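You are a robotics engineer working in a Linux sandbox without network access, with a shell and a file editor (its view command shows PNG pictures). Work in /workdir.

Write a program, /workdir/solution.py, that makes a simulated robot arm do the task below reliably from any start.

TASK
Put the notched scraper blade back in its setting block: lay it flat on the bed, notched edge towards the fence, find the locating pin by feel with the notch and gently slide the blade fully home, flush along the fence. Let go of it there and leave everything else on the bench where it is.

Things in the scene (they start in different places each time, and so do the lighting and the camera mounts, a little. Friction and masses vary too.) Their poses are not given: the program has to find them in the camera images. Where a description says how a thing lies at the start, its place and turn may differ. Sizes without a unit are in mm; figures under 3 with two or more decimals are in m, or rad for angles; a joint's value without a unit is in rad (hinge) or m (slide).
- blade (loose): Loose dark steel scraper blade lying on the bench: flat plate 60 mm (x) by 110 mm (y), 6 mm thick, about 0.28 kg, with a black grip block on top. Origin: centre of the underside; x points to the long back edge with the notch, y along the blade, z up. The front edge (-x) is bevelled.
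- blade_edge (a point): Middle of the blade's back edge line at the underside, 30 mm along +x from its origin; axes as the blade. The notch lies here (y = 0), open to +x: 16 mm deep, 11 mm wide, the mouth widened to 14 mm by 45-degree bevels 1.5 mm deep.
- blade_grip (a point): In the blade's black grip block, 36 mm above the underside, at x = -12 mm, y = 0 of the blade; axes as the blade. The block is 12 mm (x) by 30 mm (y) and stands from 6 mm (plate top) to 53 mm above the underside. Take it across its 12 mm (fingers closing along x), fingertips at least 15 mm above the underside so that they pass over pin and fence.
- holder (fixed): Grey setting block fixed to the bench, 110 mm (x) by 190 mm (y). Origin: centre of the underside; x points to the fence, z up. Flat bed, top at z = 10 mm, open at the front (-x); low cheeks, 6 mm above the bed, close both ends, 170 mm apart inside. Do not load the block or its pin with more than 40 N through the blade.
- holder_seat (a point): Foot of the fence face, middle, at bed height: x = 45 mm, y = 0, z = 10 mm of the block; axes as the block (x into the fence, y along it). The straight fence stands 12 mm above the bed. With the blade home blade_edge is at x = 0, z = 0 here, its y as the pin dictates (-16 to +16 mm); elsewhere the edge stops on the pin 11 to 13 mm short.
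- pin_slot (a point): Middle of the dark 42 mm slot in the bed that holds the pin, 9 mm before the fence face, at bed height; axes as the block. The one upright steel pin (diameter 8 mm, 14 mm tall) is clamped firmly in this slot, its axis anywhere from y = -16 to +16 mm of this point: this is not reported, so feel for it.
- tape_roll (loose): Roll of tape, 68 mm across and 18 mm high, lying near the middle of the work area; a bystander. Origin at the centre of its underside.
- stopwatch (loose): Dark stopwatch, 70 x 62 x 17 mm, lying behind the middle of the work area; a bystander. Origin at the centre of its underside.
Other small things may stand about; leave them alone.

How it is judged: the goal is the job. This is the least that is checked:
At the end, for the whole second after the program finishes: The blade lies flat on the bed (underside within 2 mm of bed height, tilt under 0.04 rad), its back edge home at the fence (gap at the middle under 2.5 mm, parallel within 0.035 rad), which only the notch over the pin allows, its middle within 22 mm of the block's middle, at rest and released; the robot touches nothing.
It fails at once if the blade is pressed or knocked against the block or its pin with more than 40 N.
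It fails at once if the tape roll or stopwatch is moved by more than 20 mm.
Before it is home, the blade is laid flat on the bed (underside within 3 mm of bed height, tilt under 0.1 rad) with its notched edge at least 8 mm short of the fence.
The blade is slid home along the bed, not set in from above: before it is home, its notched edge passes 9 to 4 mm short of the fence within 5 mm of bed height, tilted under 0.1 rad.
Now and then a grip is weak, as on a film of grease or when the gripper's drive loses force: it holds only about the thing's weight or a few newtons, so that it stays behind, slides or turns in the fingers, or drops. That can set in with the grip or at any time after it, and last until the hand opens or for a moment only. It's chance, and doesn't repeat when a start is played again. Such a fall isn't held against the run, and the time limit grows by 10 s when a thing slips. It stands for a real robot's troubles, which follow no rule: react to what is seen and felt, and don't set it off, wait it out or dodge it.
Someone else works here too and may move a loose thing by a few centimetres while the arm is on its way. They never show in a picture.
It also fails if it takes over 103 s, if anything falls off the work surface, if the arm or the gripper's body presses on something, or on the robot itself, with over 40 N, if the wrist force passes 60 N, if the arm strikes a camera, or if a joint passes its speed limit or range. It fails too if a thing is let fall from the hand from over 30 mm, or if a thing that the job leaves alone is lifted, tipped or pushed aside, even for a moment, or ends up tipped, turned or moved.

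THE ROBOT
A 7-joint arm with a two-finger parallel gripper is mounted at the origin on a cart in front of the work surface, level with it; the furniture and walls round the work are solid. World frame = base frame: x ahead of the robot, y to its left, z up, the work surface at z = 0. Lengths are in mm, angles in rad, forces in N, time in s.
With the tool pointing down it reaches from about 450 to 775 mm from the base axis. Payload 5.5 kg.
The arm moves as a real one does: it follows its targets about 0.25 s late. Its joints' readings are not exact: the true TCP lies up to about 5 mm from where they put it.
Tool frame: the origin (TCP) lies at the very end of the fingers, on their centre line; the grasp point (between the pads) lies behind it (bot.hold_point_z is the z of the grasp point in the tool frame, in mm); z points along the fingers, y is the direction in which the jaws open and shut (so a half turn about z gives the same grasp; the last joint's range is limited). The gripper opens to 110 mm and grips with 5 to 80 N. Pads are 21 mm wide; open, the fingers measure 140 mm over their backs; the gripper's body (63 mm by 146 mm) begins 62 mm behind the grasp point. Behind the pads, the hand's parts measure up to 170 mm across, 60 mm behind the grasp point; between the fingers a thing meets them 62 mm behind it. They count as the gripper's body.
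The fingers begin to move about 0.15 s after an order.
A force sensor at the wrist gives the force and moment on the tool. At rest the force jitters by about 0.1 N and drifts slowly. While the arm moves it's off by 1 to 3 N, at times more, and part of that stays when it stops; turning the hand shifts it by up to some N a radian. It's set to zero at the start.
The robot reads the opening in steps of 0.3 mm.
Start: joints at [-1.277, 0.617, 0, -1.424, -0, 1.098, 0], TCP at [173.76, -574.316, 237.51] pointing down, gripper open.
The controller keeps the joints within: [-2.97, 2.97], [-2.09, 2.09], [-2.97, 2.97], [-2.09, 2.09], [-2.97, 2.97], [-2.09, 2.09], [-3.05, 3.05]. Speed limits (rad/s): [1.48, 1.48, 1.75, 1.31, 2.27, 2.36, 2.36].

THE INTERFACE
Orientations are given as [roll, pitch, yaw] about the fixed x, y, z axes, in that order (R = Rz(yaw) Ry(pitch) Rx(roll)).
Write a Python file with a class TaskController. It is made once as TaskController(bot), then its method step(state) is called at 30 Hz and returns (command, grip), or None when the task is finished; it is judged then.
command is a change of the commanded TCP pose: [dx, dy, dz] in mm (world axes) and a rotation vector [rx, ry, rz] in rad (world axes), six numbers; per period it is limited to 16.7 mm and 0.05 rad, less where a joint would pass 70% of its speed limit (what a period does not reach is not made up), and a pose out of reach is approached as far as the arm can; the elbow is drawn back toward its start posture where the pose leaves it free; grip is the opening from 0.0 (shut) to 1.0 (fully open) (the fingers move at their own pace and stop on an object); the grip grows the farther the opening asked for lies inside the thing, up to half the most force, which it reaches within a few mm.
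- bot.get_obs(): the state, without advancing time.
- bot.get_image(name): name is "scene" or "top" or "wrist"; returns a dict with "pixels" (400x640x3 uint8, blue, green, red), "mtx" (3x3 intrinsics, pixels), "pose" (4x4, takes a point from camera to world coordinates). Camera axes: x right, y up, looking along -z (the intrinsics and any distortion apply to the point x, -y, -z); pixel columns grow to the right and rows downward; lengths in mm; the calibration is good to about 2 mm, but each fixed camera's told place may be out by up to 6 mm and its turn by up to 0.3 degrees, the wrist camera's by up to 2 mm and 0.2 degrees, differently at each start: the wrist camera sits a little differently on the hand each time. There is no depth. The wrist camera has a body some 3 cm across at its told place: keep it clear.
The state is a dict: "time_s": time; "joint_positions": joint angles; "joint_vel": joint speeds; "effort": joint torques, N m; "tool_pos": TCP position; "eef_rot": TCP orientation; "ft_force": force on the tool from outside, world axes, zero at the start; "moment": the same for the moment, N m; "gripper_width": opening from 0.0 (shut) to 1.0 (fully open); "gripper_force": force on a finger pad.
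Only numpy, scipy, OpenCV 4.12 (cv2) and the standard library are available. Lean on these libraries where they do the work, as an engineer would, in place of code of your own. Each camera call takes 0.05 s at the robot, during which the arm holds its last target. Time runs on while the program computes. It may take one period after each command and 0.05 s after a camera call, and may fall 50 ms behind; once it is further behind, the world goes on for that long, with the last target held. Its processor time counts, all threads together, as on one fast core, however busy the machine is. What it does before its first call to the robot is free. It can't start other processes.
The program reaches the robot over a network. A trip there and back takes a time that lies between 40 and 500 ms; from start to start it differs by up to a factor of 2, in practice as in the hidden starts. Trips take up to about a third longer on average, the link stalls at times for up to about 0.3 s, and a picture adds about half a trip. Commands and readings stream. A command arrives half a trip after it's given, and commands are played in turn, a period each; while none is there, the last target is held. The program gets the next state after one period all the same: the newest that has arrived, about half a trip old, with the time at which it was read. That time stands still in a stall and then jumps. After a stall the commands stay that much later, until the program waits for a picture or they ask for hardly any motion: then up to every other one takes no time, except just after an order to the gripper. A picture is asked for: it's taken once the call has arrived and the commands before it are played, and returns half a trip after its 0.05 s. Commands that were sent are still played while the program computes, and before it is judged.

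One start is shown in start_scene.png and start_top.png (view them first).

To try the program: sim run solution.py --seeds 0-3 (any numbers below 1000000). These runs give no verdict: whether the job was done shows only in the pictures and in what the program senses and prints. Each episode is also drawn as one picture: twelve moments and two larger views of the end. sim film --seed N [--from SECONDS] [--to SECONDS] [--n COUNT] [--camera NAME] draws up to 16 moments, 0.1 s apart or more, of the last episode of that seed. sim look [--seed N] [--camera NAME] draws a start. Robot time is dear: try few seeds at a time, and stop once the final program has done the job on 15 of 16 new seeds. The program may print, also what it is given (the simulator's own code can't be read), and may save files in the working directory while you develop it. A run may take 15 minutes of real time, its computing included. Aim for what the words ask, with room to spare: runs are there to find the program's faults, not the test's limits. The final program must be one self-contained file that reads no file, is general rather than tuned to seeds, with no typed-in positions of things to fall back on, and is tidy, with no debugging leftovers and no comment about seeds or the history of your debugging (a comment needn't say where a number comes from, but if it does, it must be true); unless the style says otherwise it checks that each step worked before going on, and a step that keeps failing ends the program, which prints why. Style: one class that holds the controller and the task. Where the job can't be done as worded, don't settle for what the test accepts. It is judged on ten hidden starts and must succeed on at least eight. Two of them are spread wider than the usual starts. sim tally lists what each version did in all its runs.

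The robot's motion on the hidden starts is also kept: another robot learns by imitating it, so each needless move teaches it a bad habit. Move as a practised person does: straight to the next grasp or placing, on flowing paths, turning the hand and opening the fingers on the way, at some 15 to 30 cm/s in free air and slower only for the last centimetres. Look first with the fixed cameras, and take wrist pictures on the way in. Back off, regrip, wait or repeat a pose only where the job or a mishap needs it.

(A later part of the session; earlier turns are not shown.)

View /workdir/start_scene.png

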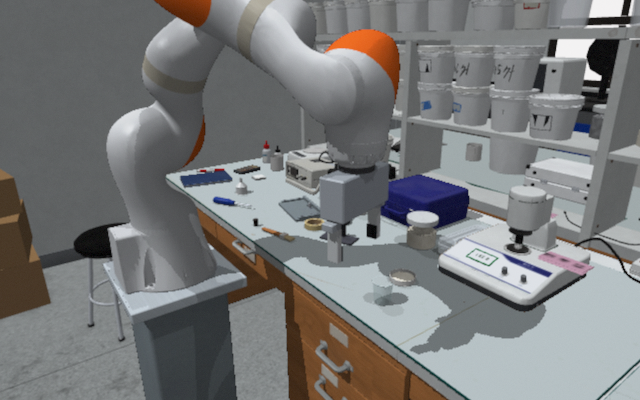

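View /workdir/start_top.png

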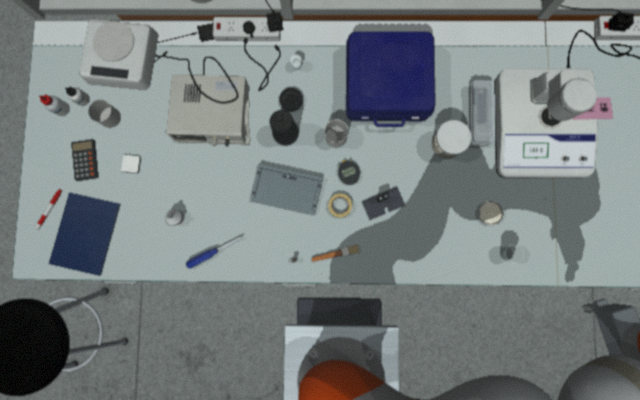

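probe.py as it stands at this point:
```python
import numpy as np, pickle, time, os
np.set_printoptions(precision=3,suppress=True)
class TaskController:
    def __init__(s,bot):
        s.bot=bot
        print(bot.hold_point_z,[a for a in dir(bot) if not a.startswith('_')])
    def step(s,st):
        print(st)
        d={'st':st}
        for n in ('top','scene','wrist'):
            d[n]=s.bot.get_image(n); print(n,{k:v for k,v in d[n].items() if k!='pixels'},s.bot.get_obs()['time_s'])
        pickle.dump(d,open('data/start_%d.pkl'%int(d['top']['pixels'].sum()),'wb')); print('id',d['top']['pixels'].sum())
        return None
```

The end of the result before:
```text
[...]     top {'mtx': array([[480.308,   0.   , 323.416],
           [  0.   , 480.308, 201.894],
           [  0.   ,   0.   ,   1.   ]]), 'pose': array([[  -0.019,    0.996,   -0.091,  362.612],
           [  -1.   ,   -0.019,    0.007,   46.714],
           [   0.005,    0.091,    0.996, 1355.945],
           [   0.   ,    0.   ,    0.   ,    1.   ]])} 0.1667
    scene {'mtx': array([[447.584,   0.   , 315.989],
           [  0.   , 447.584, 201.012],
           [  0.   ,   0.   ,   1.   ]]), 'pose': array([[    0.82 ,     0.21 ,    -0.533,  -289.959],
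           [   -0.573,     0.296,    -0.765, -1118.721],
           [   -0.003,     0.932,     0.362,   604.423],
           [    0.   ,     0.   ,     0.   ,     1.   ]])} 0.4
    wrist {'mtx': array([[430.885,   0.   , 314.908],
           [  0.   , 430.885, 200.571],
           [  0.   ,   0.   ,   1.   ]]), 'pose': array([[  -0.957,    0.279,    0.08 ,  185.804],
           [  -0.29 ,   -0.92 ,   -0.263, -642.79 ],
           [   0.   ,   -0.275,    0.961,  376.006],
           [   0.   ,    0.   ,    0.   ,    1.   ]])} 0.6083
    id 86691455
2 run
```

```bash
cd /workdir; mkdir -p looks; time (for s in $(seq 0 59); do p=$(sim look --seed $s --camera top | awk '{print $2}'); mv $p looks/t$s.png; done)
python3 -c "
import cv2,numpy as np
I=[cv2.resize(cv2.imread(f'looks/t{i}.png')[120:290,160:500],None,fx=1.4,fy=1.4,interpolation=cv2.INTER_CUBIC) for i in range(6,38)]
cv2.imwrite('m.png',np.vstack([np.hstack(I[i:i+4]) for i in range(0,32,4)]))"
```

View /workdir/m.png

```text

real	1m38.296s
user	0m1.422s
sys	0m0.313s
```

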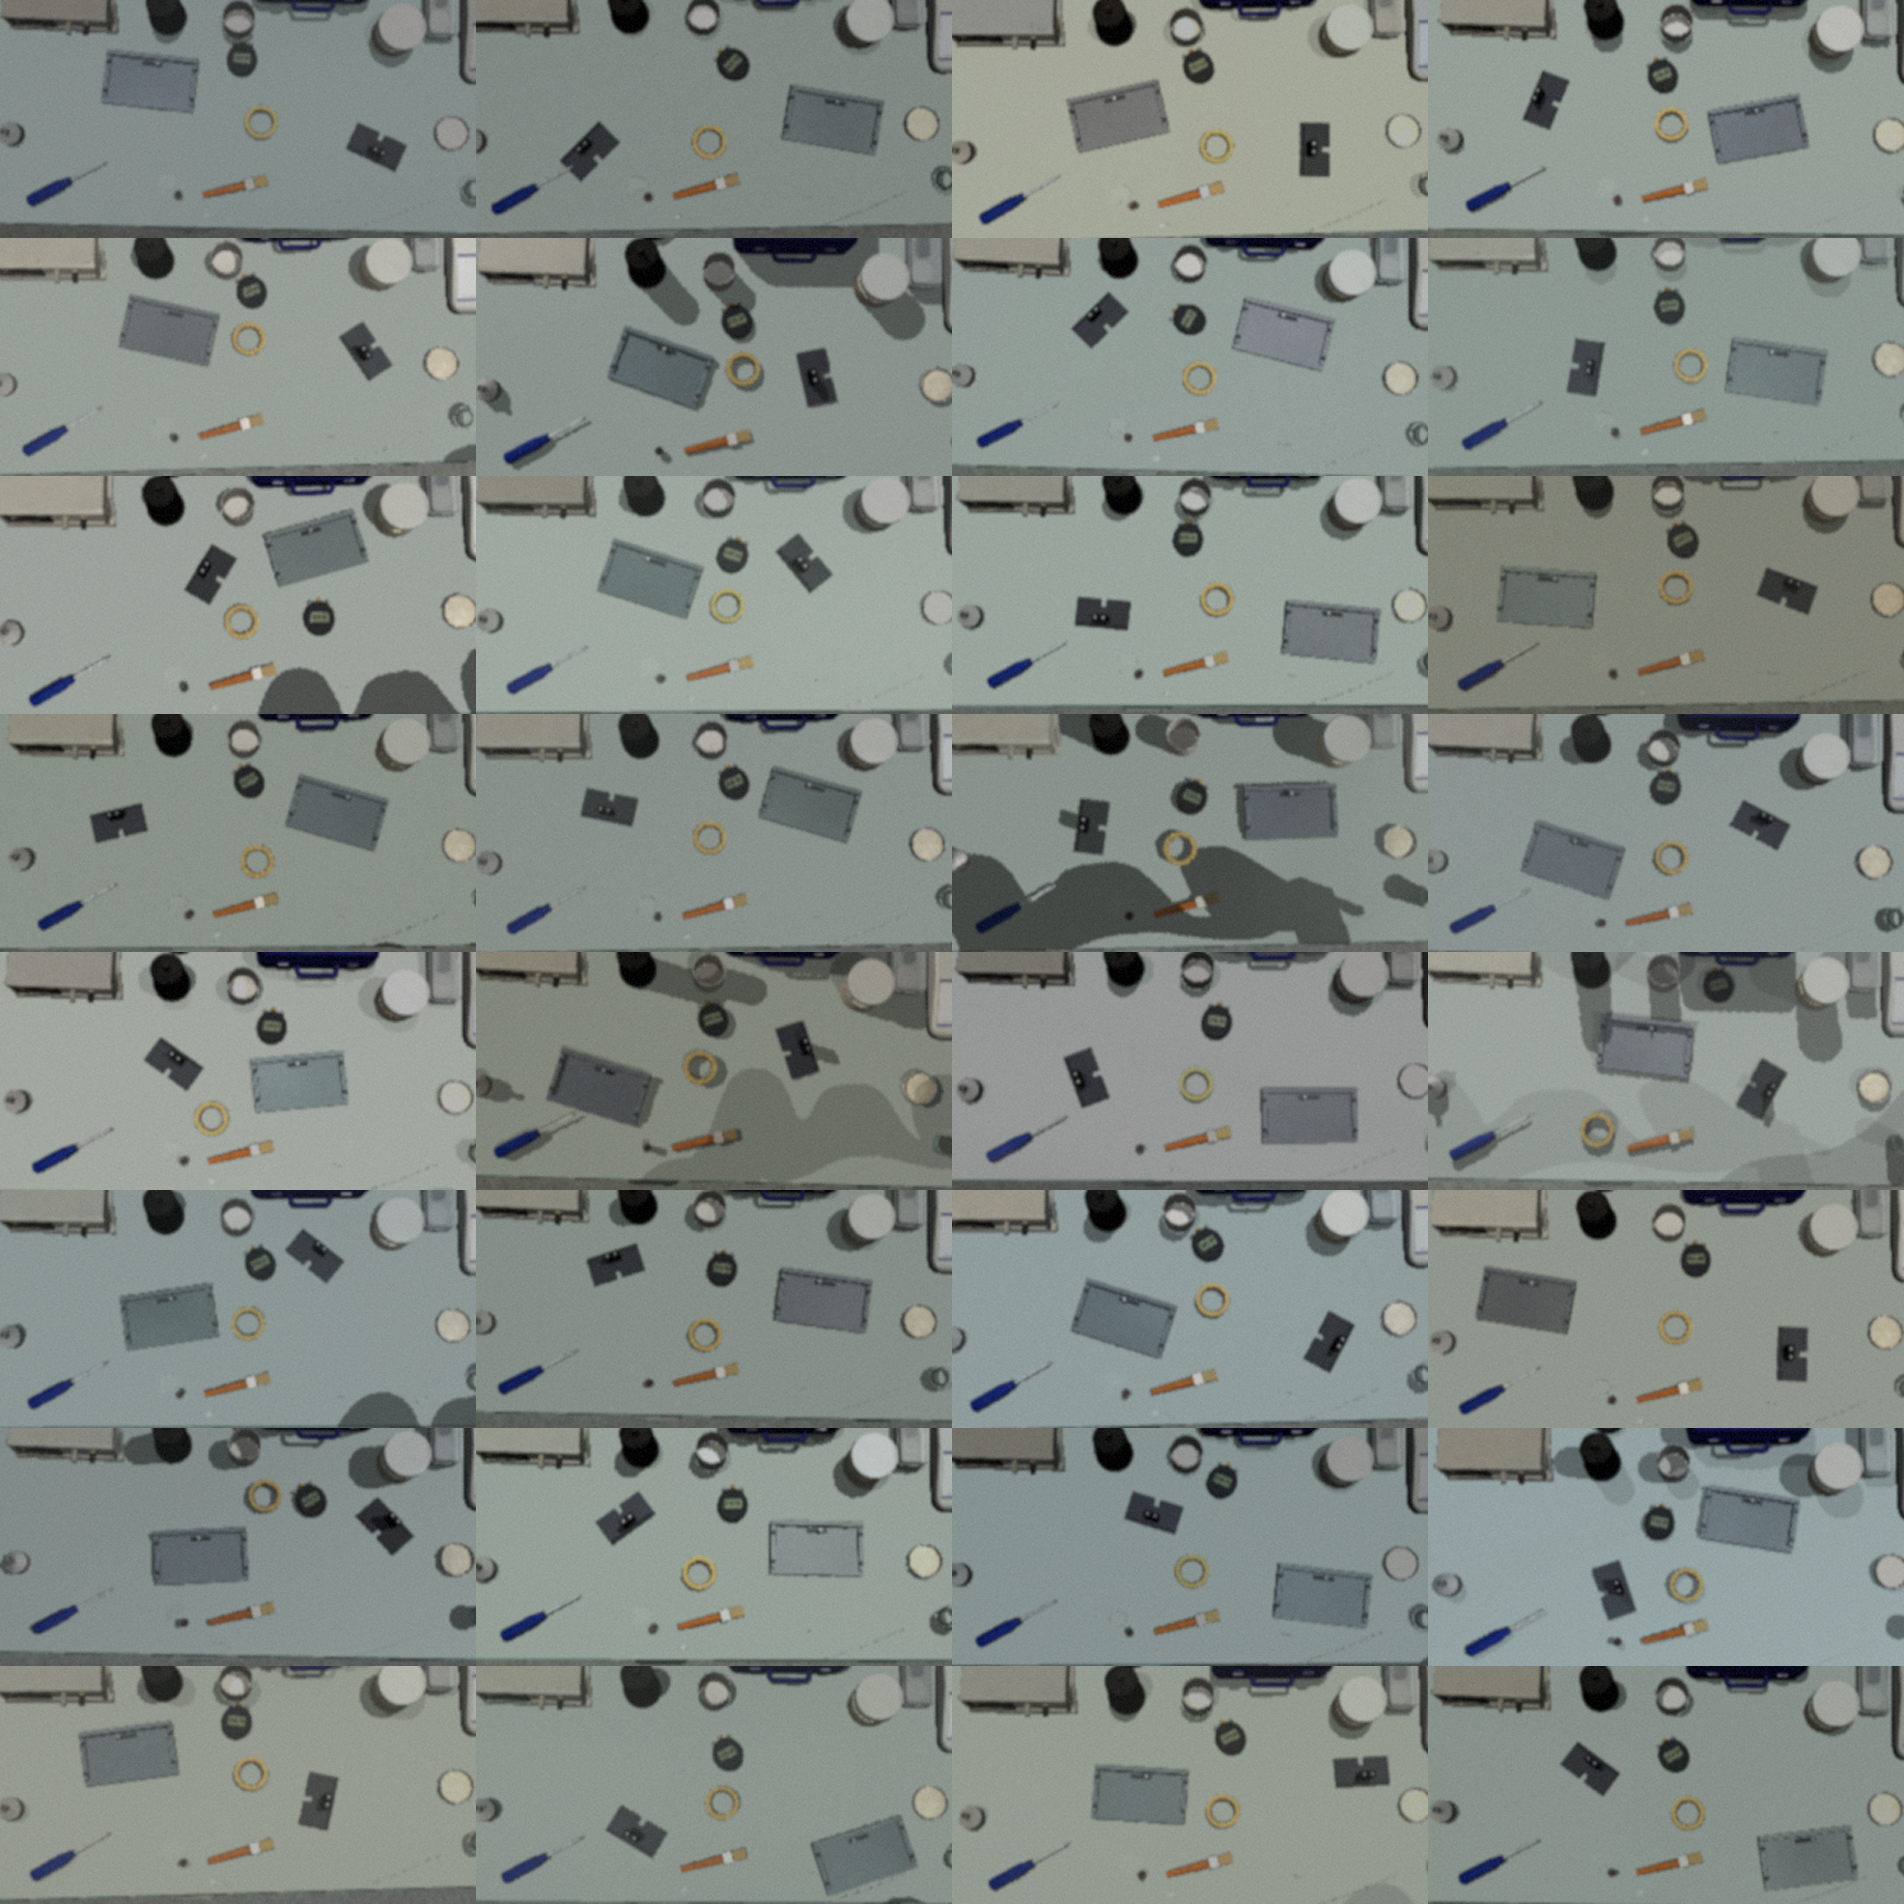

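```bash
cd /workdir; cat > coarse.py <<'E'
import numpy as np, cv2, pickle, glob, time
cv2.setNumThreads(1)
def project(cam,P):
    q=(P-cam['pose'][:3,3])@cam['pose'][:3,:3]*[1,-1,-1]
    q=q@cam['mtx'].T
    return q[...,:2]/q[...,2:]
def plan(cam,img,c,yaw,z,half,res):
    n=(np.array(half)/res).astype(int)
    R=np.array([[np.cos(yaw),-np.sin(yaw)],[np.sin(yaw),np.cos(yaw)]])
    px=np.array([[0,0],[2,0],[2,2],[0,2]])*n
    W=np.c_[(px-n)*res@R.T+c,[z]*4]
    H=cv2.getPerspectiveTransform(px.astype('f4'),project(cam,W).astype('f4'))
    return cv2.warpPerspective(img,H,tuple(2*n+1),flags=cv2.INTER_LINEAR|cv2.WARP_INVERSE_MAP,borderMode=cv2.BORDER_REPLICATE),lambda p:(np.array(p)-n)*res@R.T+c
def rects(cam,size,z,dark,c=(550,0),rad=480,res=2.5):
    g=np.log(cam['pixels'].astype('f4').mean(2)+12)
    out=[]
    for yaw in np.arange(0,np.pi/2,np.pi/48):
        v,back=plan(cam,g,c,yaw,z,(rad,rad),res)
        gx=cv2.Sobel(v,-1,1,0,scale=.25);gy=cv2.Sobel(v,-1,0,1,scale=.25)
        m=cv2.magnitude(gx,gy)+(0.2 if dark else 0.06)
        gx/=m;gy/=m
        gx*=abs(gx) if dark else gx; gy*=abs(gy) if dark else gy
        for k in (0,1):
            a,b=[int(round(s/2/res)) for s in (size[::-1] if k else size)]
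            ex=cv2.blur(gx,(1,2*b+1));ey=cv2.blur(gy,(2*a+1,1))
            s=-1 if dark else 1
            S=[s*ex[b:-b,:-2*a],ex[b:-b,2*a:],s*ey[:-2*b,a:-a],ey[2*b:,a:-a]]
            sc=(S[0]+S[1]+S[2]+S[3])/8+np.minimum(np.minimum(S[0],S[1]),np.minimum(S[2],S[3]))/2
            for _ in range(2):
                _,mx,_,p=cv2.minMaxLoc(sc); cv2.circle(sc,p,20,0,-1)
                out.append((mx,*back((p[0]+a,p[1]+b)),yaw-k*np.pi/2))
    out.sort(reverse=True);keep=[]
    for o in out:
        if all(np.hypot(o[1]-k[1],o[2]-k[2])>30 for k in keep):keep.append(o)
    return np.array(keep[:3])
if __name__=='__main__':
    np.set_printoptions(precision=2,suppress=True,linewidth=200)
    cam=pickle.load(open('data/start_86691455.pkl','rb'))['top']
    for i in range(60):
        cam['pixels']=cv2.imread(f'looks/t{i}.png');t=time.time()
        b=rects(cam,(60,110),4,True);h=rects(cam,(110,190),12,False)
        print(i,b[0],b[1,:3],h[0],h[1,:3],round(time.time()-t,2))
E
python3 coarse.py
```

```text
0 [   0.44  391.27 -148.02    1.18] [  0.28 977.5  210.  ] [  0.39 504.91 139.39  -0.33] [  0.36 867.48 323.83] 0.13
1 [  0.43 492.27 350.5   -0.2 ] [  0.28 710.28 181.13] [   0.58  384.09 -164.56    0.33] [  0.37 884.52 363.9 ] 0.12
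2 [  0.42 493.22 -93.21   1.37] [  0.28 980.31 238.65] [  0.56 427.3  276.17  -0.26] [  0.38 868.57 349.91] 0.11
3 [  0.41 555.05 192.06  -0.59] [  0.28 987.5  227.5 ] [   0.43  496.14 -133.81    0.07] [  0.34 863.09 342.76] 0.12
4 [   0.46  500.35 -285.99   -0.52] [  0.29 957.5  252.5 ] [  0.4  475.85 206.22  -0.26] [  0.36 839.5  360.29] 0.12
5 [  0.44 440.08 300.96   0.07] [  0.3 997.5 232.5] [   0.58  481.96 -114.6    -0.13] [  0.37 855.77 345.74] 0.12
6 [   0.4   415.01 -256.78   -0.46] [   0.22 1029.89  216.72] [  0.46 555.62 195.94  -0.13] [  0.35 872.5  332.5 ] 0.11
7 [  0.45 417.42 270.47   0.79] [  0.27 708.07 192.47] [   0.53  471.29 -216.3    -0.2 ] [  0.38 883.   379.03] 0.11
8 [   0.46  412.23 -228.98    1.51] [  0.28 967.5  245.  ] [  0.58 486.92 163.33   0.2 ] [  0.37 854.09 358.38] 0.11
9 [  0.41 521.18 263.59   1.18] [   0.27 1011.58  200.24] [   0.5   450.61 -164.38    0.13] [  0.36 870.   312.5 ] 0.12
10 [   0.35  486.46 -237.89   -0.98] [   0.25 1012.85  257.78] [  0.5  533.16 158.84  -0.2 ] [  0.34 865.05 372.69] 0.12
11 [   0.44  431.16 -184.22   -1.37] [  0.32 995.   217.5 ] [  0.5  449.75 117.29  -0.39] [  0.36 853.27 330.75] 0.12
12 [  0.4  557.07 201.53   0.79] [   0.28 1012.73  217.7 ] [   0.41  518.07 -167.44   -0.26] [  0.38 874.07 335.57] 0.12
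13 [  0.37 461.56 183.28   1.37] [  0.21 708.81 162.15] [   0.4   441.85 -197.7    -0.2 ] [  0.33 878.49 339.71] 0.12
14 [  0.46 522.34  75.61   0.98] [  0.27 674.2  170.51] [   0.53  571.1  -136.7     0.26] [  0.35 848.77 353.72] 0.12
15 [   0.4   539.29 -162.63   -0.92] [  0.23 985.   225.  ] [  0.57 512.86 147.25  -0.33] [  0.35 871.59 335.9 ] 0.12
16 [  0.4  444.93 197.91  -0.13] [  0.29 695.41 154.96] [   0.54  400.09 -257.64   -0.13] [  0.36 872.41 332.12] 0.12
17 [   0.43  481.81 -223.41   -0.39] [  0.22 610.92  -8.36] [  0.39 474.38 260.5   -0.07] [  0.35 878.71 351.75] 0.12
18 [  0.41 503.2  260.88   0.2 ] [   0.25 1004.92  213.2 ] [   0.53  515.81 -178.48   -0.33] [  0.41 195.31 -21.85] 0.12
19 [  0.37 534.5  231.92  -0.26] [   0.25 1001.4   235.98] [   0.55  530.87 -173.03   -0.33] [  0.35 855.   345.  ] 0.11
20 [  0.44 495.62 218.97   1.44] [   0.22 1019.26  250.9 ] [   0.44  520.   -172.5     0.  ] [  0.34 857.08 365.7 ] 0.12
21 [   0.4   491.56 -171.22   -0.52] [  0.25 995.   225.  ] [  0.54 427.81 207.8   -0.33] [  0.35 855.22 345.62] 0.12
22 [  0.4  494.64 149.62  -0.65] [  0.31 992.5  212.5 ] [   0.48  453.93 -101.5     0.07] [  0.36 972.77 257.9 ] 0.12
23 [   0.43  517.33 -148.52   -1.31] [  0.28 993.59 231.48] [  0.51 444.56 233.8   -0.33] [  0.37 886.27 351.62] 0.12
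24 [  0.45 468.88 231.19  -1.24] [  0.28 997.5  217.5 ] [   0.54  385.   -215.      0.  ] [  0.36 883.54 331.3 ] 0.11
25 [   0.39  438.84 -172.54    1.05] [  0.23 990.   230.  ] [  0.48 520.33  61.9   -0.13] [   0.39  652.5  -155.  ] 0.12
26 [   0.37  585.59 -137.62   -0.72] [   0.25 1003.57  230.83] [  0.53 466.17 157.91   0.13] [  0.36 857.5  340.  ] 0.12
27 [  0.4  571.8  218.07   0.26] [  0.28 996.08 231.32] [   0.53  490.39 -197.16   -0.2 ] [  0.36 887.45 341.38] 0.12
28 [   0.48  406.83 -257.98    1.05] [  0.31 980.   260.  ] [  0.59 459.93 154.66  -0.33] [  0.37 868.4  369.1 ] 0.12
29 [   0.39  381.97 -232.01    1.51] [  0.27 995.   220.  ] [  0.63 500.17 300.5   -0.2 ] [  0.35 850.   332.5 ] 0.11
30 [   0.45  514.09 -277.55   -0.85] [  0.23 992.5  210.  ] [  0.53 460.    97.5    0.  ] [  0.35 882.36 321.87] 0.11
31 [  0.4  540.78 198.3    0.59] [  0.31 693.24 170.28] [   0.45  467.89 -182.52   -0.07] [  0.37 872.57 343.33] 0.12
32 [  0.41 549.72  92.5   -0.33] [  0.27 975.   240.  ] [   0.51  374.78 -239.18   -0.13] [  0.37 863.31 349.6 ] 0.11
33 [  0.4  393.56 126.42  -1.24] [  0.3  984.44 213.87] [   0.48  528.92 -140.95   -0.13] [  0.36 839.89 324.94] 0.12
34 [   0.36  442.09 -141.91    1.31] [  0.22 997.5  245.  ] [  0.52 541.31 238.4    0.13] [  0.34 871.72 359.73] 0.12
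35 [  0.36 387.06 177.79  -0.52] [   0.21 1016.    226.11] [   0.47  333.89 -275.31    0.26] [  0.33 872.25 340.85] 0.13
36 [   0.4   498.75 -326.55    0.07] [  0.31 992.5  212.5 ] [  0.52 460.23 121.13  -0.07] [  0.37 970.   257.5 ] 0.13
37 [  0.42 514.89 171.9   -0.65] [   0.28 1007.25  210.55] [   0.46  326.55 -256.36    0.13] [  0.37 181.98   4.08] 0.14
38 [   0.44  503.56 -229.71    1.18] [  0.27 677.63 155.69] [  0.43 426.91 119.71   0.07] [  0.35 855.   327.5 ] 0.13
39 [  0.41 432.93 164.19   1.44] [  0.26 990.   222.5 ] [   0.5   563.1  -130.33   -0.13] [  0.36 207.5  -22.5 ] 0.13
40 [  0.41 459.42 197.     0.07] [  0.29 976.33 197.54] [   0.52  439.28 -208.5    -0.39] [  0.38 871.46 315.74] 0.12
41 [   0.41  491.86 -139.71    1.31] [  0.24 990.   222.5 ] [  0.47 454.67 261.42   0.2 ] [  0.35 848.96 336.36] 0.12
42 [   0.38  480.   -237.5     0.  ] [  0.25 995.   215.  ] [  0.43 447.44 188.7    0.07] [  0.35 856.4  335.38] 0.13
43 [   0.43  593.16 -195.24   -0.52] [  0.29 987.5  237.5 ] [  0.46 481.51 178.35   0.26] [  0.36 665.04 -61.83] 0.13
44 [   0.42  530.   -287.5     0.  ] [  0.27 980.   222.5 ] [  0.54 404.05  87.74   0.33] [  0.35 865.98 331.59] 0.13
45 [   0.39  426.16 -260.15    0.59] [  0.28 995.   237.5 ] [  0.65 511.52 244.7    0.2 ] [  0.36 850.27 346.27] 0.12
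46 [   0.42  553.05 -143.17    1.31] [  0.28 995.   222.5 ] [  0.54 527.88 146.37   0.07] [  0.37 883.66 331.79] 0.13
47 [   0.46  410.31 -215.43    1.11] [  0.29 987.5  232.5 ] [  0.53 510.08 150.46  -0.26] [  0.36 872.25 340.85] 0.12
48 [   0.37  528.04 -143.87   -0.07] [  0.3 987.5 230. ] [  0.56 427.16 243.55   0.13] [  0.38 843.13 344.07] 0.13
49 [   0.4   511.14 -160.44   -0.85] [   0.26 1011.42  197.75] [  0.53 457.13 231.92   0.07] [  0.36 186.44  33.85] 0.13
50 [   0.43  485.59 -298.16    1.37] [  0.27 977.48 215.  ] [  0.54 517.77 149.24   0.26] [  0.39 189.3    1.09] 0.13
51 [  0.44 542.94 138.68   0.46] [   0.29 1001.73  240.97] [   0.52  400.21 -227.65   -0.2 ] [  0.36 891.36 357.78] 0.12
52 [  0.42 493.28 131.11   0.98] [  0.27 975.   237.5 ] [  0.35 865.14 344.31   1.44] [   0.32  408.59 -151.05] 0.13
53 [  0.43 551.14 256.54   0.26] [  0.31 694.69 141.52] [  0.54 536.42 -94.22   0.26] [   0.35 1000.81  241.69] 0.12
54 [  0.34 534.04 107.36  -0.52] [   0.26 1005.74  225.68] [   0.49  387.5  -165.      0.  ] [  0.37 861.68 337.2 ] 0.13
55 [  0.4  504.15 129.41   0.52] [  0.31 690.5  184.98] [   0.6   428.56 -149.18   -0.2 ] [  0.37 870.23 363.81] 0.13
56 [   0.42  484.73 -223.38    1.24] [   0.28 1002.22  248.46] [  0.61 507.26 228.88   0.13] [  0.36 854.05 355.86] 0.12
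57 [   0.4   515.31 -130.08    1.05] [  0.3 990.  207.5] [  0.58 480.42 218.45  -0.13] [  0.37 971.52 252.14] 0.12
58 [  0.38 519.96 142.93   0.33] [   0.21 1028.52  244.63] [   0.43  388.06 -218.01   -0.26] [  0.32 881.97 357.23] 0.12
59 [  0.39 503.62 167.03   0.85] [  0.3 992.5 250. ] [  0.53 468.46 -97.38  -0.07] [  0.37 180.    15.  ] 0.12
```

```bash
cd /workdir; (sed '/^if __name__/,$d' coarse.py; cat <<'E'
from scipy.spatial.transform import Rotation as Ro
np.set_printoptions(precision=3,suppress=True)
class TaskController:
    def __init__(s,bot):
        s.bot=bot; s.g=s.run(); s.log=[]; s.grip=1.;s.ims=[]
    def step(s,st):
        s.st=st
        r=next(s.g,None); s.log.append((st,s.c.copy()))
        if r is None: pickle.dump((s.log,s.ims),open('data/p2_%d.pkl'%len(glob.glob('data/p2_*')+[0]*int(abs(s.b[1]))),'wb'))
        return r
    def move(s,t,T):
        a=s.c.copy();n=int(T*30)
        for i in range(1,n+1):
            u=i/n;p=a+(np.array(t)-a)*(3*u*u-2*u**3);d=p-s.c;s.c=p
            yield [*d[:3],0,0,d[3]],s.grip
    def pic(s,n='wrist'):
        im=s.bot.get_image(n);im['st']=s.bot.get_obs();im['c']=s.c.copy();im['k']=len(s.log);s.ims.append(im);return im
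    def run(s):
        s.c=np.r_[s.st['tool_pos'],s.st['eef_rot'][2]]
        top=s.pic('top')
        b=s.b=rects(top,(60,110),4,True)[0];h=rects(top,(110,190),12,False)[0]
        top['b']=b;top['h']=h
        s.grip=.6
        yield from s.move([b[1],b[2],150,b[3]+np.pi/2],3.5)
        yield from s.move([b[1],b[2],75,b[3]+np.pi/2],.7)
        s.pic();yield from s.move(s.c,.6);s.pic();s.pic('top');s.pic('scene')
        s.grip=.11
        yield from s.move([h[1]-20,h[2],70,h[3]+np.pi/2],2.5)
        s.pic();yield from s.move(s.c,.6);s.pic();s.pic('top');s.pic('scene')
E
) > probe.py; sim run probe.py --seeds 0-2; ls data
python3 -c "
import cv2,numpy as np,pickle,glob
np.set_printoptions(precision=3,suppress=True,linewidth=200)
R=[]
for f in sorted(glob.glob('data/p2*')):
    log,ims=pickle.load(open(f,'rb'))
    for i in ims: print(i['st']['time_s'],i['pose'][:3,3],i['st']['tool_pos'],i['st']['eef_rot'],i['c'])
    R.append(np.hstack([ims[k]['pixels'] for k in (1,5,3)]))
cv2.imwrite('m.png',np.vstack(R))"
```

View /workdir/m.png

```text
seed 0: ran (11.22 s, 0.16 s of it while the program computed)
  peaks (forces smoothed over 0.04 s; joint_speed as a share of its limit): {'wrist_N': 1.08, 'joint_speed': 0.46}
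seed 1: ran (11.44 s, 0.14 s of it while the program computed)
  peaks (forces smoothed over 0.04 s; joint_speed as a share of its limit): {'wrist_N': 1.16, 'joint_speed': 0.59}
seed 2: ran (11.72 s, 0.14 s of it while the program computed)
  peaks (forces smoothed over 0.04 s; joint_speed as a share of its limit): {'wrist_N': 1.09, 'joint_speed': 0.52}; upsets: ['blade was moved 19 mm at 3.3 s']
seed 0 drawn, picture: /workdir/pics/film_5_0.png
seed 1 drawn, picture: /workdir/pics/film_5_1.png
seed 2 drawn, picture: /workdir/pics/film_5_2.png
3 run
p2_431.pkl
p2_492.pkl
p2_510.pkl
start_86691455.pkl
start_91064101.pkl
0.1583 [ 362.836   57.405 1360.429] [ 173.757 -574.318  237.511] [-3.142  0.002  1.865] [ 173.762 -574.318  237.512    1.865]
4.7333 [ 493.658 -163.943  234.561] [ 430.821 -133.784   85.849] [3.141 0.001 2.814] [ 430.677 -133.743   75.       2.814]
5.5417 [ 493.372 -163.788  213.523] [ 430.672 -133.736   75.009] [3.142 0.002 2.814] [ 430.677 -133.743   75.       2.814]
5.7333 [ 362.836   57.405 1360.429] [ 430.675 -133.739   75.001] [3.142 0.002 2.814] [ 430.677 -133.743   75.       2.814]
5.9333 [ -306.13  -1137.105   601.753] [ 430.676 -133.737   74.998] [3.142 0.002 2.814] [ 430.677 -133.743   75.       2.814]
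8.65 [487.938  84.004 208.633] [516.126 152.804  70.065] [3.142 0.002 1.269] [517.426 157.395  70.      1.244]
9.45 [487.372  94.685 208.487] [517.416 157.387  69.993] [-3.142  0.002  1.244] [517.426 157.395  70.      1.244]
9.675 [ 362.836   57.405 1360.429] [517.421 157.388  69.996] [-3.142  0.002  1.244] [517.426 157.395  70.      1.244]
9.8667 [ -306.13  -1137.105   601.753] [517.427 157.395  70.001] [3.142 0.002 1.244] [517.426 157.395  70.      1.244]
0.1667 [ 362.612   46.714 1355.945] [ 173.759 -574.313  237.508] [-3.142  0.002  1.865] [ 173.761 -574.314  237.509    1.865]
4.75 [504.896 259.317 245.018] [519.718 329.237  96.601] [-3.123 -0.015  1.44 ] [492.429 347.992  75.      1.44 ]
5.5917 [504.716 259.233 223.932] [519.704 329.19   86.458] [-3.123 -0.015  1.44 ] [492.429 347.992  75.      1.44 ]
5.8167 [ 362.612   46.714 1355.945] [519.698 329.202  86.451] [-3.123 -0.015  1.44 ] [492.429 347.992  75.      1.44 ]
6.05 [ -289.959 -1118.721   604.423] [519.702 329.199  86.453] [-3.123 -0.015  1.44 ] [492.429 347.992  75.      1.44 ]
8.7917 [ 412.333 -236.896  219.076] [ 393.503 -175.863   81.525] [-3.123 -0.015  1.891] [ 364.092 -164.563   70.       1.898]
9.6333 [ 408.872 -252.72   218.913] [ 391.37  -183.35    81.454] [-3.123 -0.015  1.898] [ 364.092 -164.563   70.       1.898]
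9.8583 [ 362.612   46.714 1355.945] [ 391.364 -183.359   81.453] [-3.123 -0.015  1.898] [ 364.092 -164.563   70.       1.898]
10.0833 [ -289.959 -1118.721   604.423] [ 391.368 -183.359   81.454] [-3.123 -0.015  1.898] [ 364.092 -164.563   70.       1.898]
0.1833 [ 348.884   39.19  1384.814] [ 173.762 -574.317  237.511] [3.142 0.002 1.865] [ 173.764 -574.314  237.51     1.865]
4.8 [ 575.238 -112.922  234.549] [509.    -91.209  84.021] [3.141 0.001 2.945] [508.911 -91.237  75.      2.945]
5.6583 [ 574.986 -112.852  213.51 ] [508.906 -91.232  75.007] [3.142 0.002 2.945] [508.911 -91.237  75.      2.945]
5.9167 [ 348.884   39.19  1384.814] [508.904 -91.236  74.997] [-3.142  0.002  2.945] [508.911 -91.237  75.      2.945]
6.175 [ -310.795 -1137.405   610.346] [508.906 -91.237  75.   ] [-3.142  0.002  2.945] [508.911 -91.237  75.      2.945]
8.95 [408.37  208.426 208.638] [429.195 281.286  70.048] [-3.142  0.002  1.331] [428.083 286.128  70.      1.309]
9.825 [402.188 221.585 208.489] [428.07  286.112  69.989] [-3.142  0.002  1.309] [428.083 286.128  70.      1.309]
10.0833 [ 348.884   39.19  1384.814] [428.098 286.095  70.   ] [3.142 0.002 1.309] [428.083 286.128  70.      1.309]
10.3583 [ -310.795 -1137.405   610.346] [428.081 286.126  70.001] [3.142 0.002 1.309] [428.083 286.128  70.      1.309]
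```

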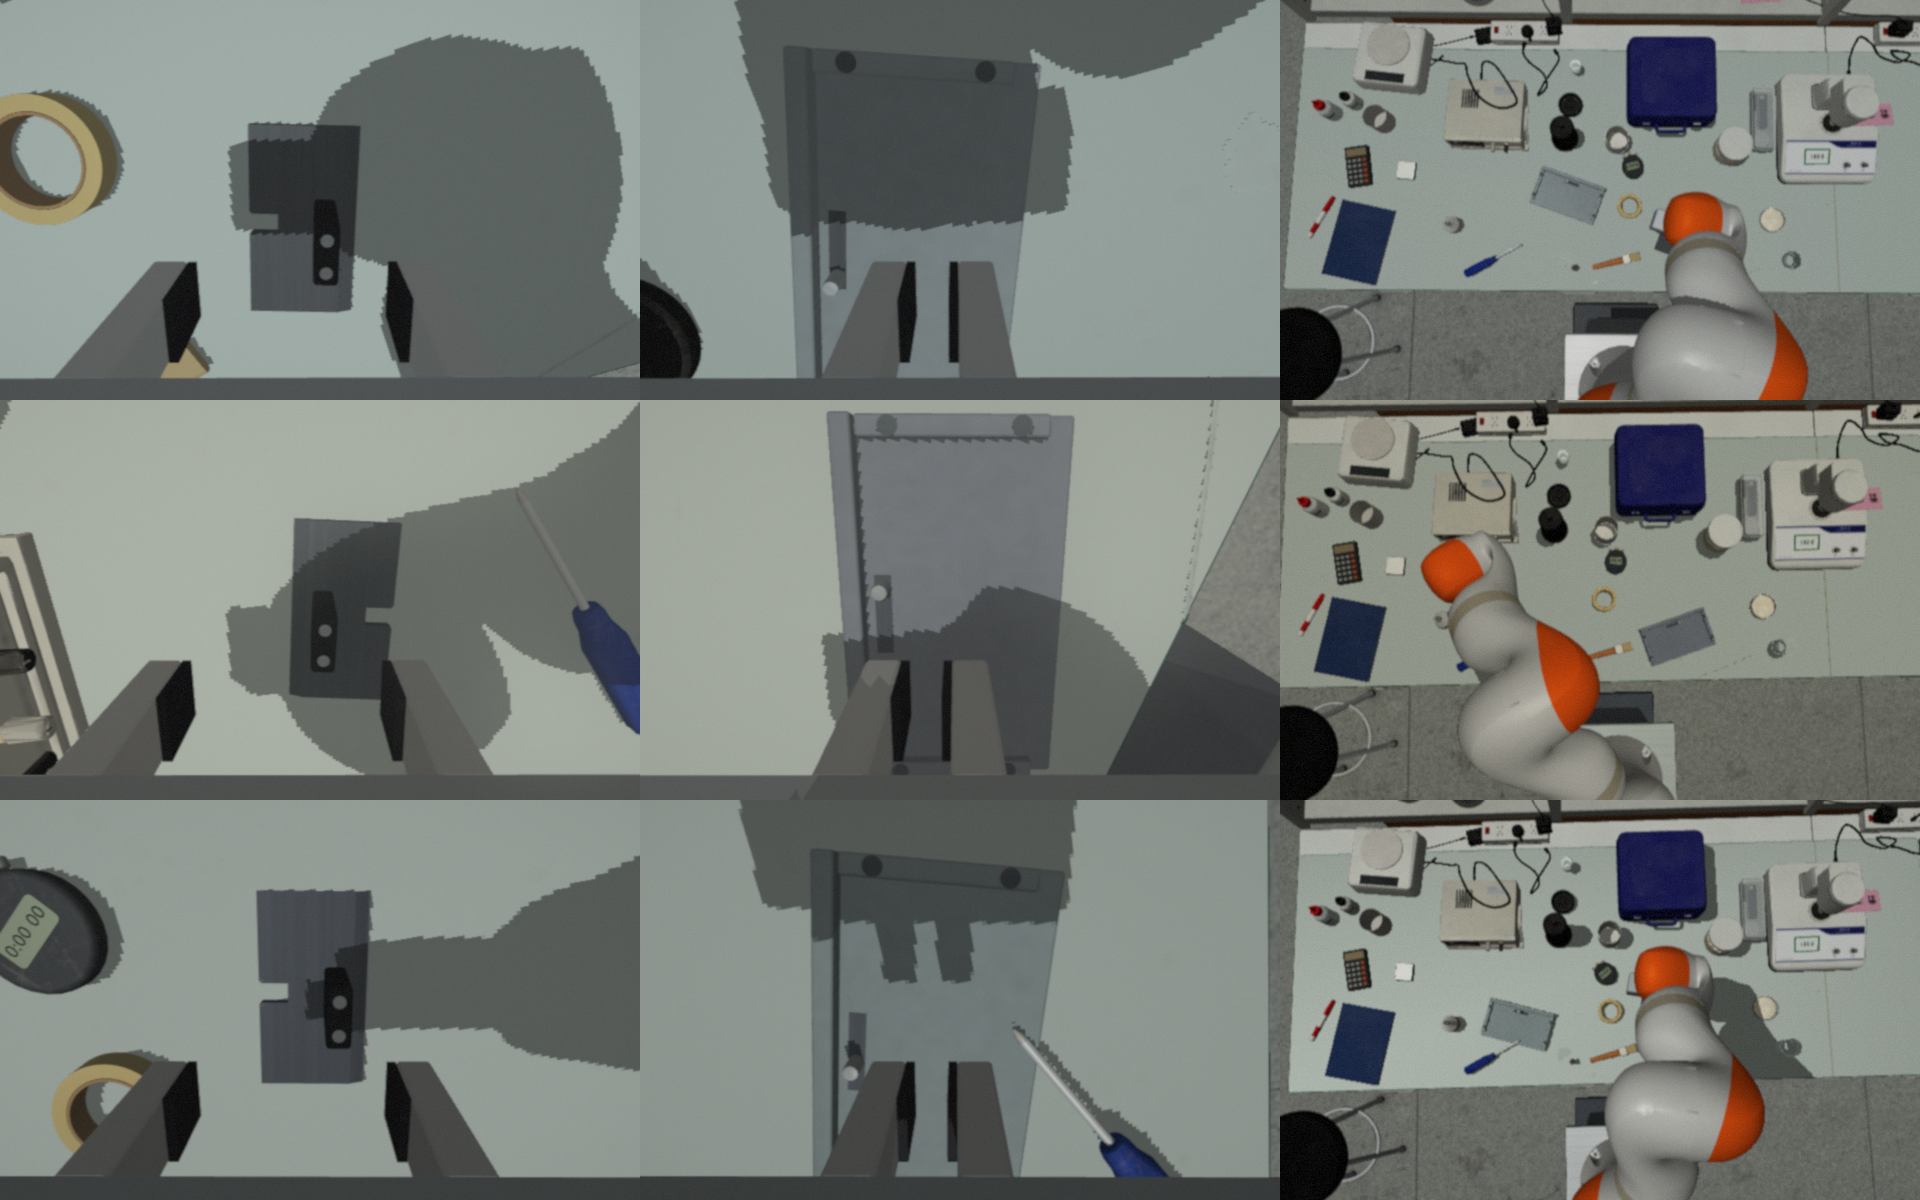

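```bash
cd /workdir; python3 -c "
import cv2,numpy as np,pickle,glob
np.set_printoptions(precision=3,suppress=True,linewidth=200)
R=[]
g=lambda a:cv2.resize(np.clip((a/255.)**.7*330,0,255).astype('u1'),None,fx=2.4,fy=2.4,interpolation=cv2.INTER_CUBIC)
for f in sorted(glob.glob('data/p2*')):
    log,ims=pickle.load(open(f,'rb'))
    r=[np.hypot(*s['tool_pos'][:2]) for s,c in log];k=np.argmin(r);print(r[k],log[k][0]['joint_positions'],log[k][0]['tool_pos'])
    R.append(np.hstack([g(ims[2]['pixels'][70:330,200:440]),g(ims[6]['pixels'][30:290,130:450])]))
cv2.imwrite('m.png',np.vstack(R))
for s,c in log[100:150]:print(s['time_s'],s['tool_pos'][2].round(2),c[2].round(2),s['ft_force'],s['gripper_width'])
print([round(s['gripper_width']*110,1) for s,c in log[144:175]])
"
```

View /workdir/m.png

```text
440.1353978910777 [-0.701  0.421  0.213 -1.984 -0.127  0.748  0.1  ] [ 381.128 -220.138  167.067]
384.7181009268837 [-0.562  0.251  0.171 -2.092 -0.051  0.824  1.119] [ 353.313 -152.244  205.772]
471.33567011684505 [-0.756  0.449  0.193 -1.884 -0.115  0.817  0.084] [ 388.959 -266.21   181.553]
3.6583 156.16 150.37 [-0.33  -0.191 -0.548] 0.5997828054298643
3.6917 155.52 150.21 [ 0.045 -0.091  0.718] 0.5997828054298643
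3.7083 155.21 150.09 [0.184 0.033 0.136] 0.5997828054298643
3.7583 154.33 150.02 [-0.335  1.258  0.336] 0.5997828054298643
3.7917 153.79 150.0 [-0.291  0.966  0.277] 0.5997828054298643
3.825 153.28 149.51 [0.111 1.113 0.344] 0.5997828054298643
3.8417 153.05 148.09 [-0.322  0.93   0.974] 0.5997828054298643
3.8917 152.38 145.85 [0.245 1.19  0.329] 0.5997828054298643
3.9167 152.09 142.87 [0.345 1.42  0.441] 0.5997828054298643
3.9583 151.64 139.27 [ 0.633  0.975 -0.023] 0.5997828054298643
3.9833 151.4 135.13 [ 1.126  1.651 -0.347] 0.5997828054298643
4.0167 151.12 130.56 [ 0.618  0.953 -0.772] 0.5997828054298643
4.05 150.88 125.64 [ 1.669  0.089 -0.692] 0.5997828054298643
4.0917 150.58 120.48 [0.88  0.303 0.12 ] 0.5997828054298643
4.125 150.23 115.18 [-0.342  0.394  0.908] 0.5997828054298643
4.15 149.83 109.82 [-0.492  0.561  0.889] 0.5997828054298643
4.1917 148.75 104.52 [-0.277  0.875  1.494] 0.5997828054298643
4.225 147.42 99.36 [0.042 0.867 1.159] 0.5997828054298643
4.2583 145.64 94.44 [1.212 0.48  1.235] 0.5997828054298643
4.2917 143.36 89.87 [0.49  0.97  0.922] 0.5997828054298643
4.325 140.61 85.73 [1.049 0.216 0.796] 0.5997828054298643
4.3583 137.34 82.13 [-0.877  0.179  0.455] 0.5997828054298643
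4.3917 133.75 79.15 [-0.962  0.102  0.713] 0.5997828054298643
4.425 129.79 76.91 [-1.012  0.431  0.405] 0.5997828054298643
4.4583 125.54 75.49 [-0.477  1.275  0.934] 0.5997828054298643
4.4833 122.18 75.0 [-0.968  1.122  1.242] 0.5997828054298643
4.5167 117.58 75.0 [-1.269  0.749  1.993] 0.5997828054298643
4.8333 81.96 75.0 [ 0.578  0.899 -0.76 ] 0.5997828054298643
4.8583 80.71 75.0 [ 0.588  0.308 -1.29 ] 0.5997828054298643
4.8917 79.37 75.0 [ 0.25  -0.179 -0.417] 0.5997828054298643
4.9333 78.11 75.0 [-0.361  0.273 -0.564] 0.5997828054298643
4.9667 77.36 75.0 [-0.401  0.061 -0.51 ] 0.5997828054298643
5.0 76.79 75.0 [-0.222  0.419 -1.154] 0.5997828054298643
5.025 76.45 75.0 [ 0.06   0.44  -0.586] 0.5997828054298643
5.05 76.18 75.0 [-0.297  0.531 -0.384] 0.5997828054298643
5.0917 75.83 75.0 [ 0.192  0.298 -0.491] 0.5997828054298643
5.1333 75.58 75.0 [-0.051  0.186 -0.247] 0.5997828054298643
5.1667 75.44 75.0 [-0.013  0.19  -0.249] 0.5997828054298643
5.2 75.33 75.0 [ 0.074  0.471 -0.265] 0.5997828054298643
5.225 75.26 75.0 [-0.052  0.365 -0.111] 0.5997828054298643
5.2667 75.18 75.0 [0.096 0.264 0.028] 0.5997828054298643
5.3 75.14 75.0 [-0.074  0.448 -0.047] 0.5997828054298643
5.3333 75.1 75.0 [-0.033  0.339  0.005] 0.5997828054298643
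5.3667 75.08 75.0 [-0.144  0.438 -0.018] 0.5997828054298643
5.4 75.06 75.0 [-0.169  0.41   0.218] 0.5997828054298643
6.2083 75.0 74.99 [-0.082  0.417  0.215] 0.5997828054298643
6.2333 75.0 74.98 [-0.074  0.393  0.247] 0.5997828054298643
6.275 75.0 74.96 [-0.057  0.396  0.148] 0.5997828054298643
6.3083 75.0 74.94 [-0.136  0.49   0.105] 0.5997828054298643
6.3333 75.0 74.91 [0.024 0.333 0.136] 0.5997828054298643
[66.0, 66.0, 66.0, 66.0, 66.0, 66.0, 66.0, 66.0, 66.0, 64.4, 56.8, 46.1, 33.8, 23.0, 17.5, 14.7, 13.6, 12.8, 12.3, 12.3, 12.3, 12.0, 12.0, 12.0, 12.0, 12.0, 12.0, 12.0, 12.0, 12.0, 12.0]
```

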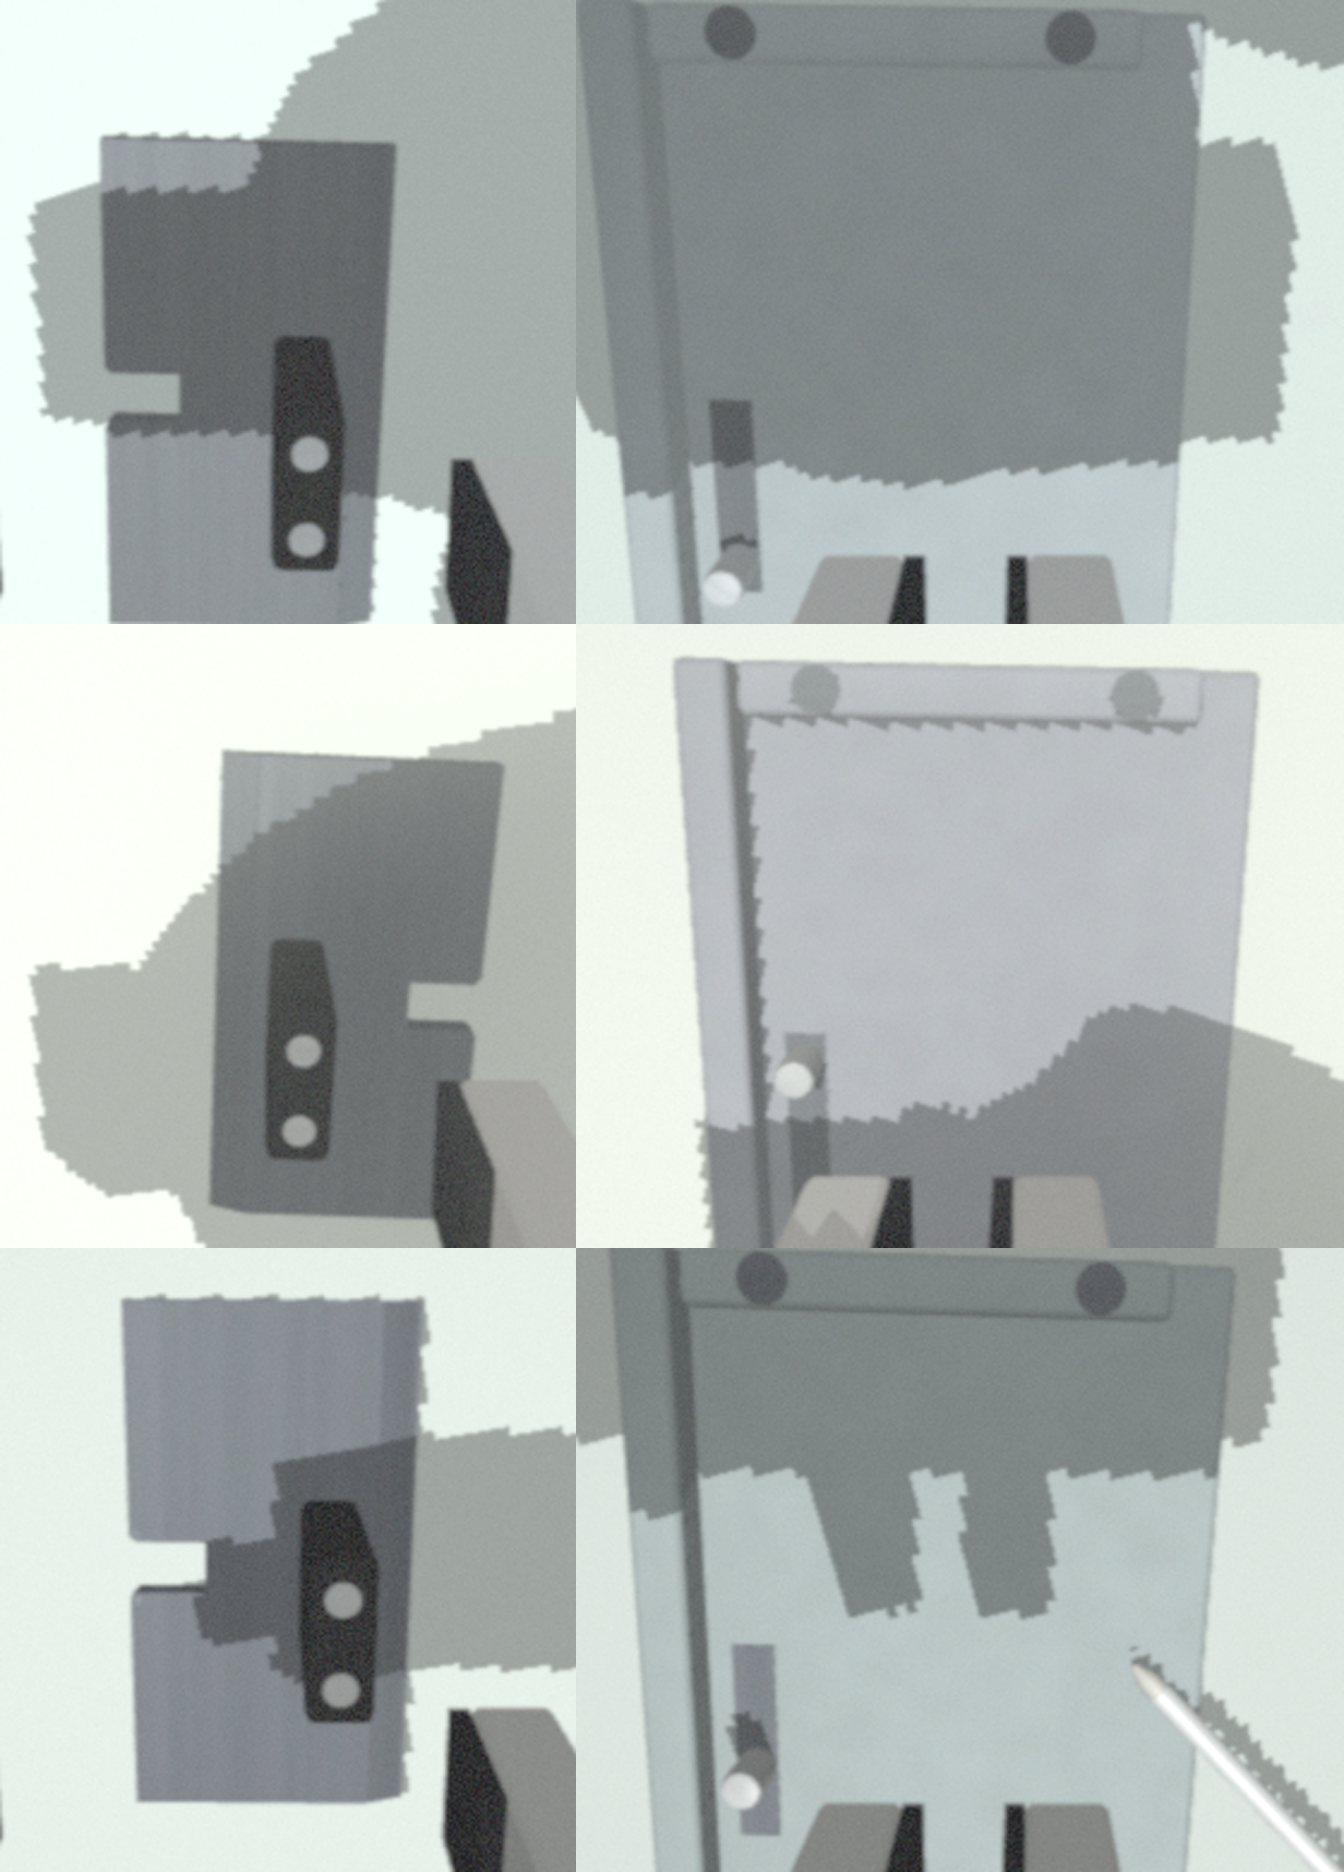

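```bash
cd /workdir; for s in $(seq 60 159); do p=$(sim look --seed $s --camera top | awk '{print $2}'); mv $p looks/t$s.png; done
cat > reg.py <<'E'
from coarse import *
np.set_printoptions(precision=2,suppress=True,linewidth=200)
ref=pickle.load(open('data/start_86691455.pkl','rb'))['top']
sift=cv2.SIFT_create(contrastThreshold=.02);m=np.zeros((400,640),'u1');m[90:285]=1
k0,d0=sift.detectAndCompute(ref['pixels'],m);K=ref['mtx'];out=[];cams=[]
for i in range(160):
    im=cv2.imread(f'looks/t{i}.png');k,d=sift.detectAndCompute(im,None)
    M=cv2.BFMatcher(crossCheck=True).match(d0,d)
    H,_=cv2.findHomography(np.array([k[x.trainIdx].pt for x in M]),np.array([k0[x.queryIdx].pt for x in M]),cv2.RANSAC,1.5)
    cam=dict(ref,pixels=cv2.warpPerspective(im,H,(640,400),flags=cv2.INTER_CUBIC,borderMode=cv2.BORDER_REPLICATE));cams.append(cam)
    f=lambda L:[l for l in L if 330<np.hypot(*l[1:3])<760][0]
    b=f(rects(cam,(60,110),4,True));h=f(rects(cam,(110,190),12,False))
    g=h[1:3]-14*np.array([np.cos(h[3]),np.sin(h[3])])
    out.append([i,np.hypot(*b[1:3]),np.arctan2(b[2],b[1]),np.hypot(*h[1:3]),np.arctan2(h[2],h[1]),h[3],np.hypot(*g)])
o=np.array(out);pickle.dump(cams,open('data/cams.pkl','wb'))
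print(o.min(0),o.max(0));print(o[np.argsort(o[:,1])[:8]]);print(o[np.argsort(o[:,6])[:12]])
E
python3 reg.py
```

```text
Traceback (most recent call last):
  File "/workdir/reg.py", line 12, in <module>
    b=f(rects(cam,(60,110),4,True));h=f(rects(cam,(110,190),12,False))
                                      ~^^^^^^^^^^^^^^^^^^^^^^^^^^^^^^^
  File "/workdir/reg.py", line 11, in <lambda>
    f=lambda L:[l for l in L if 330<np.hypot(*l[1:3])<760][0]
               ~~~~~~~~~~~~~~~~~~~~~~~~~~~~~~~~~~~~~~~~~~~^^^
IndexError: list index out of range
```

```bash
cd /workdir; ls looks | wc -l; sed -i 's/keep\[:3\]/keep[:30]/; s/for _ in range(2):/for _ in range(4):/' coarse.py; sed -i 's/np.hypot(\*g)\])/np.hypot(*g),b[0],h[0]])/' reg.py; echo 'print(o[np.argsort(o[:,7])[:5]]);print(o[np.argsort(o[:,8])[:8]])' >> reg.py; python3 reg.py
```

```text
160
[  0.   430.34  -0.67 417.86  -0.69  -0.39 407.55   0.29   0.29] [159.   656.82   0.62 637.88   0.63   0.33 624.72   0.49   0.63]
[[117.   430.34  -0.36 504.2    0.14  -0.13 490.74   0.42   0.31]
 [116.   433.28  -0.26 503.85   0.37   0.33 489.86   0.37   0.52]
 [ 71.   436.85  -0.41 628.24   0.52   0.13 615.33   0.29   0.49]
 [101.   439.19   0.32 562.35  -0.22   0.07 548.95   0.45   0.47]
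 [  0.   441.13  -0.29 553.31   0.3   -0.33 542.03   0.44   0.4 ]
 [136.   441.74  -0.31 530.32   0.47  -0.13 518.82   0.36   0.51]
 [ 35.   443.38   0.42 454.03  -0.65   0.33 446.37   0.37   0.49]
 [104.   444.32  -0.3  572.14   0.49  -0.26 561.97   0.4    0.53]]
[[  1.   602.98   0.62 417.86  -0.4    0.33 407.55   0.43   0.58]
 [157.   535.21   0.45 424.11  -0.5   -0.2  410.79   0.44   0.62]
 [ 44.   612.7   -0.46 429.49   0.25   0.33 415.53   0.43   0.53]
 [ 77.   512.     0.37 431.84  -0.5   -0.13 418.82   0.45   0.41]
 [130.   520.69   0.41 434.18  -0.39  -0.07 420.94   0.44   0.45]
 [ 24.   535.91   0.49 439.41  -0.45   0.   426.87   0.46   0.52]
 [148.   494.24   0.42 439.32  -0.51   0.13 428.15   0.42   0.58]
 [114.   460.72   0.29 441.93  -0.41   0.13 430.02   0.39   0.44]
 [ 37.   574.08   0.34 442.19  -0.6    0.13 431.92   0.45   0.46]
 [ 88.   578.81   0.17 443.62  -0.45   0.13 432.     0.43   0.48]
 [ 54.   567.66   0.2  445.52  -0.38   0.07 432.95   0.36   0.49]
 [115.   575.7    0.57 447.65  -0.48   0.2  436.81   0.38   0.55]]
[[ 71.   436.85  -0.41 628.24   0.52   0.13 615.33   0.29   0.49]
 [151.   469.04   0.31 503.71  -0.18   0.13 490.38   0.32   0.48]
 [ 86.   589.61  -0.19 476.7    0.26  -0.07 463.47   0.35   0.4 ]
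 [158.   444.36   0.28 556.5   -0.43   0.07 544.24   0.35   0.6 ]
 [136.   441.74  -0.31 530.32   0.47  -0.13 518.82   0.36   0.51]]
[[156.   506.16   0.27 473.23  -0.5   -0.39 459.31   0.4    0.29]
 [111.   527.97  -0.24 551.66   0.2    0.07 537.8    0.41   0.3 ]
 [ 52.   529.92   0.26 455.32  -0.34  -0.26 441.37   0.44   0.3 ]
 [117.   430.34  -0.36 504.2    0.14  -0.13 490.74   0.42   0.31]
 [133.   614.02  -0.44 606.82   0.47   0.07 593.95   0.43   0.34]
 [105.   524.94  -0.26 494.25   0.35   0.   481.1    0.41   0.35]
 [ 90.   530.75  -0.22 474.48   0.23  -0.07 461.11   0.39   0.37]
 [ 75.   495.75  -0.44 566.81   0.31   0.13 553.04   0.44   0.37]]
```

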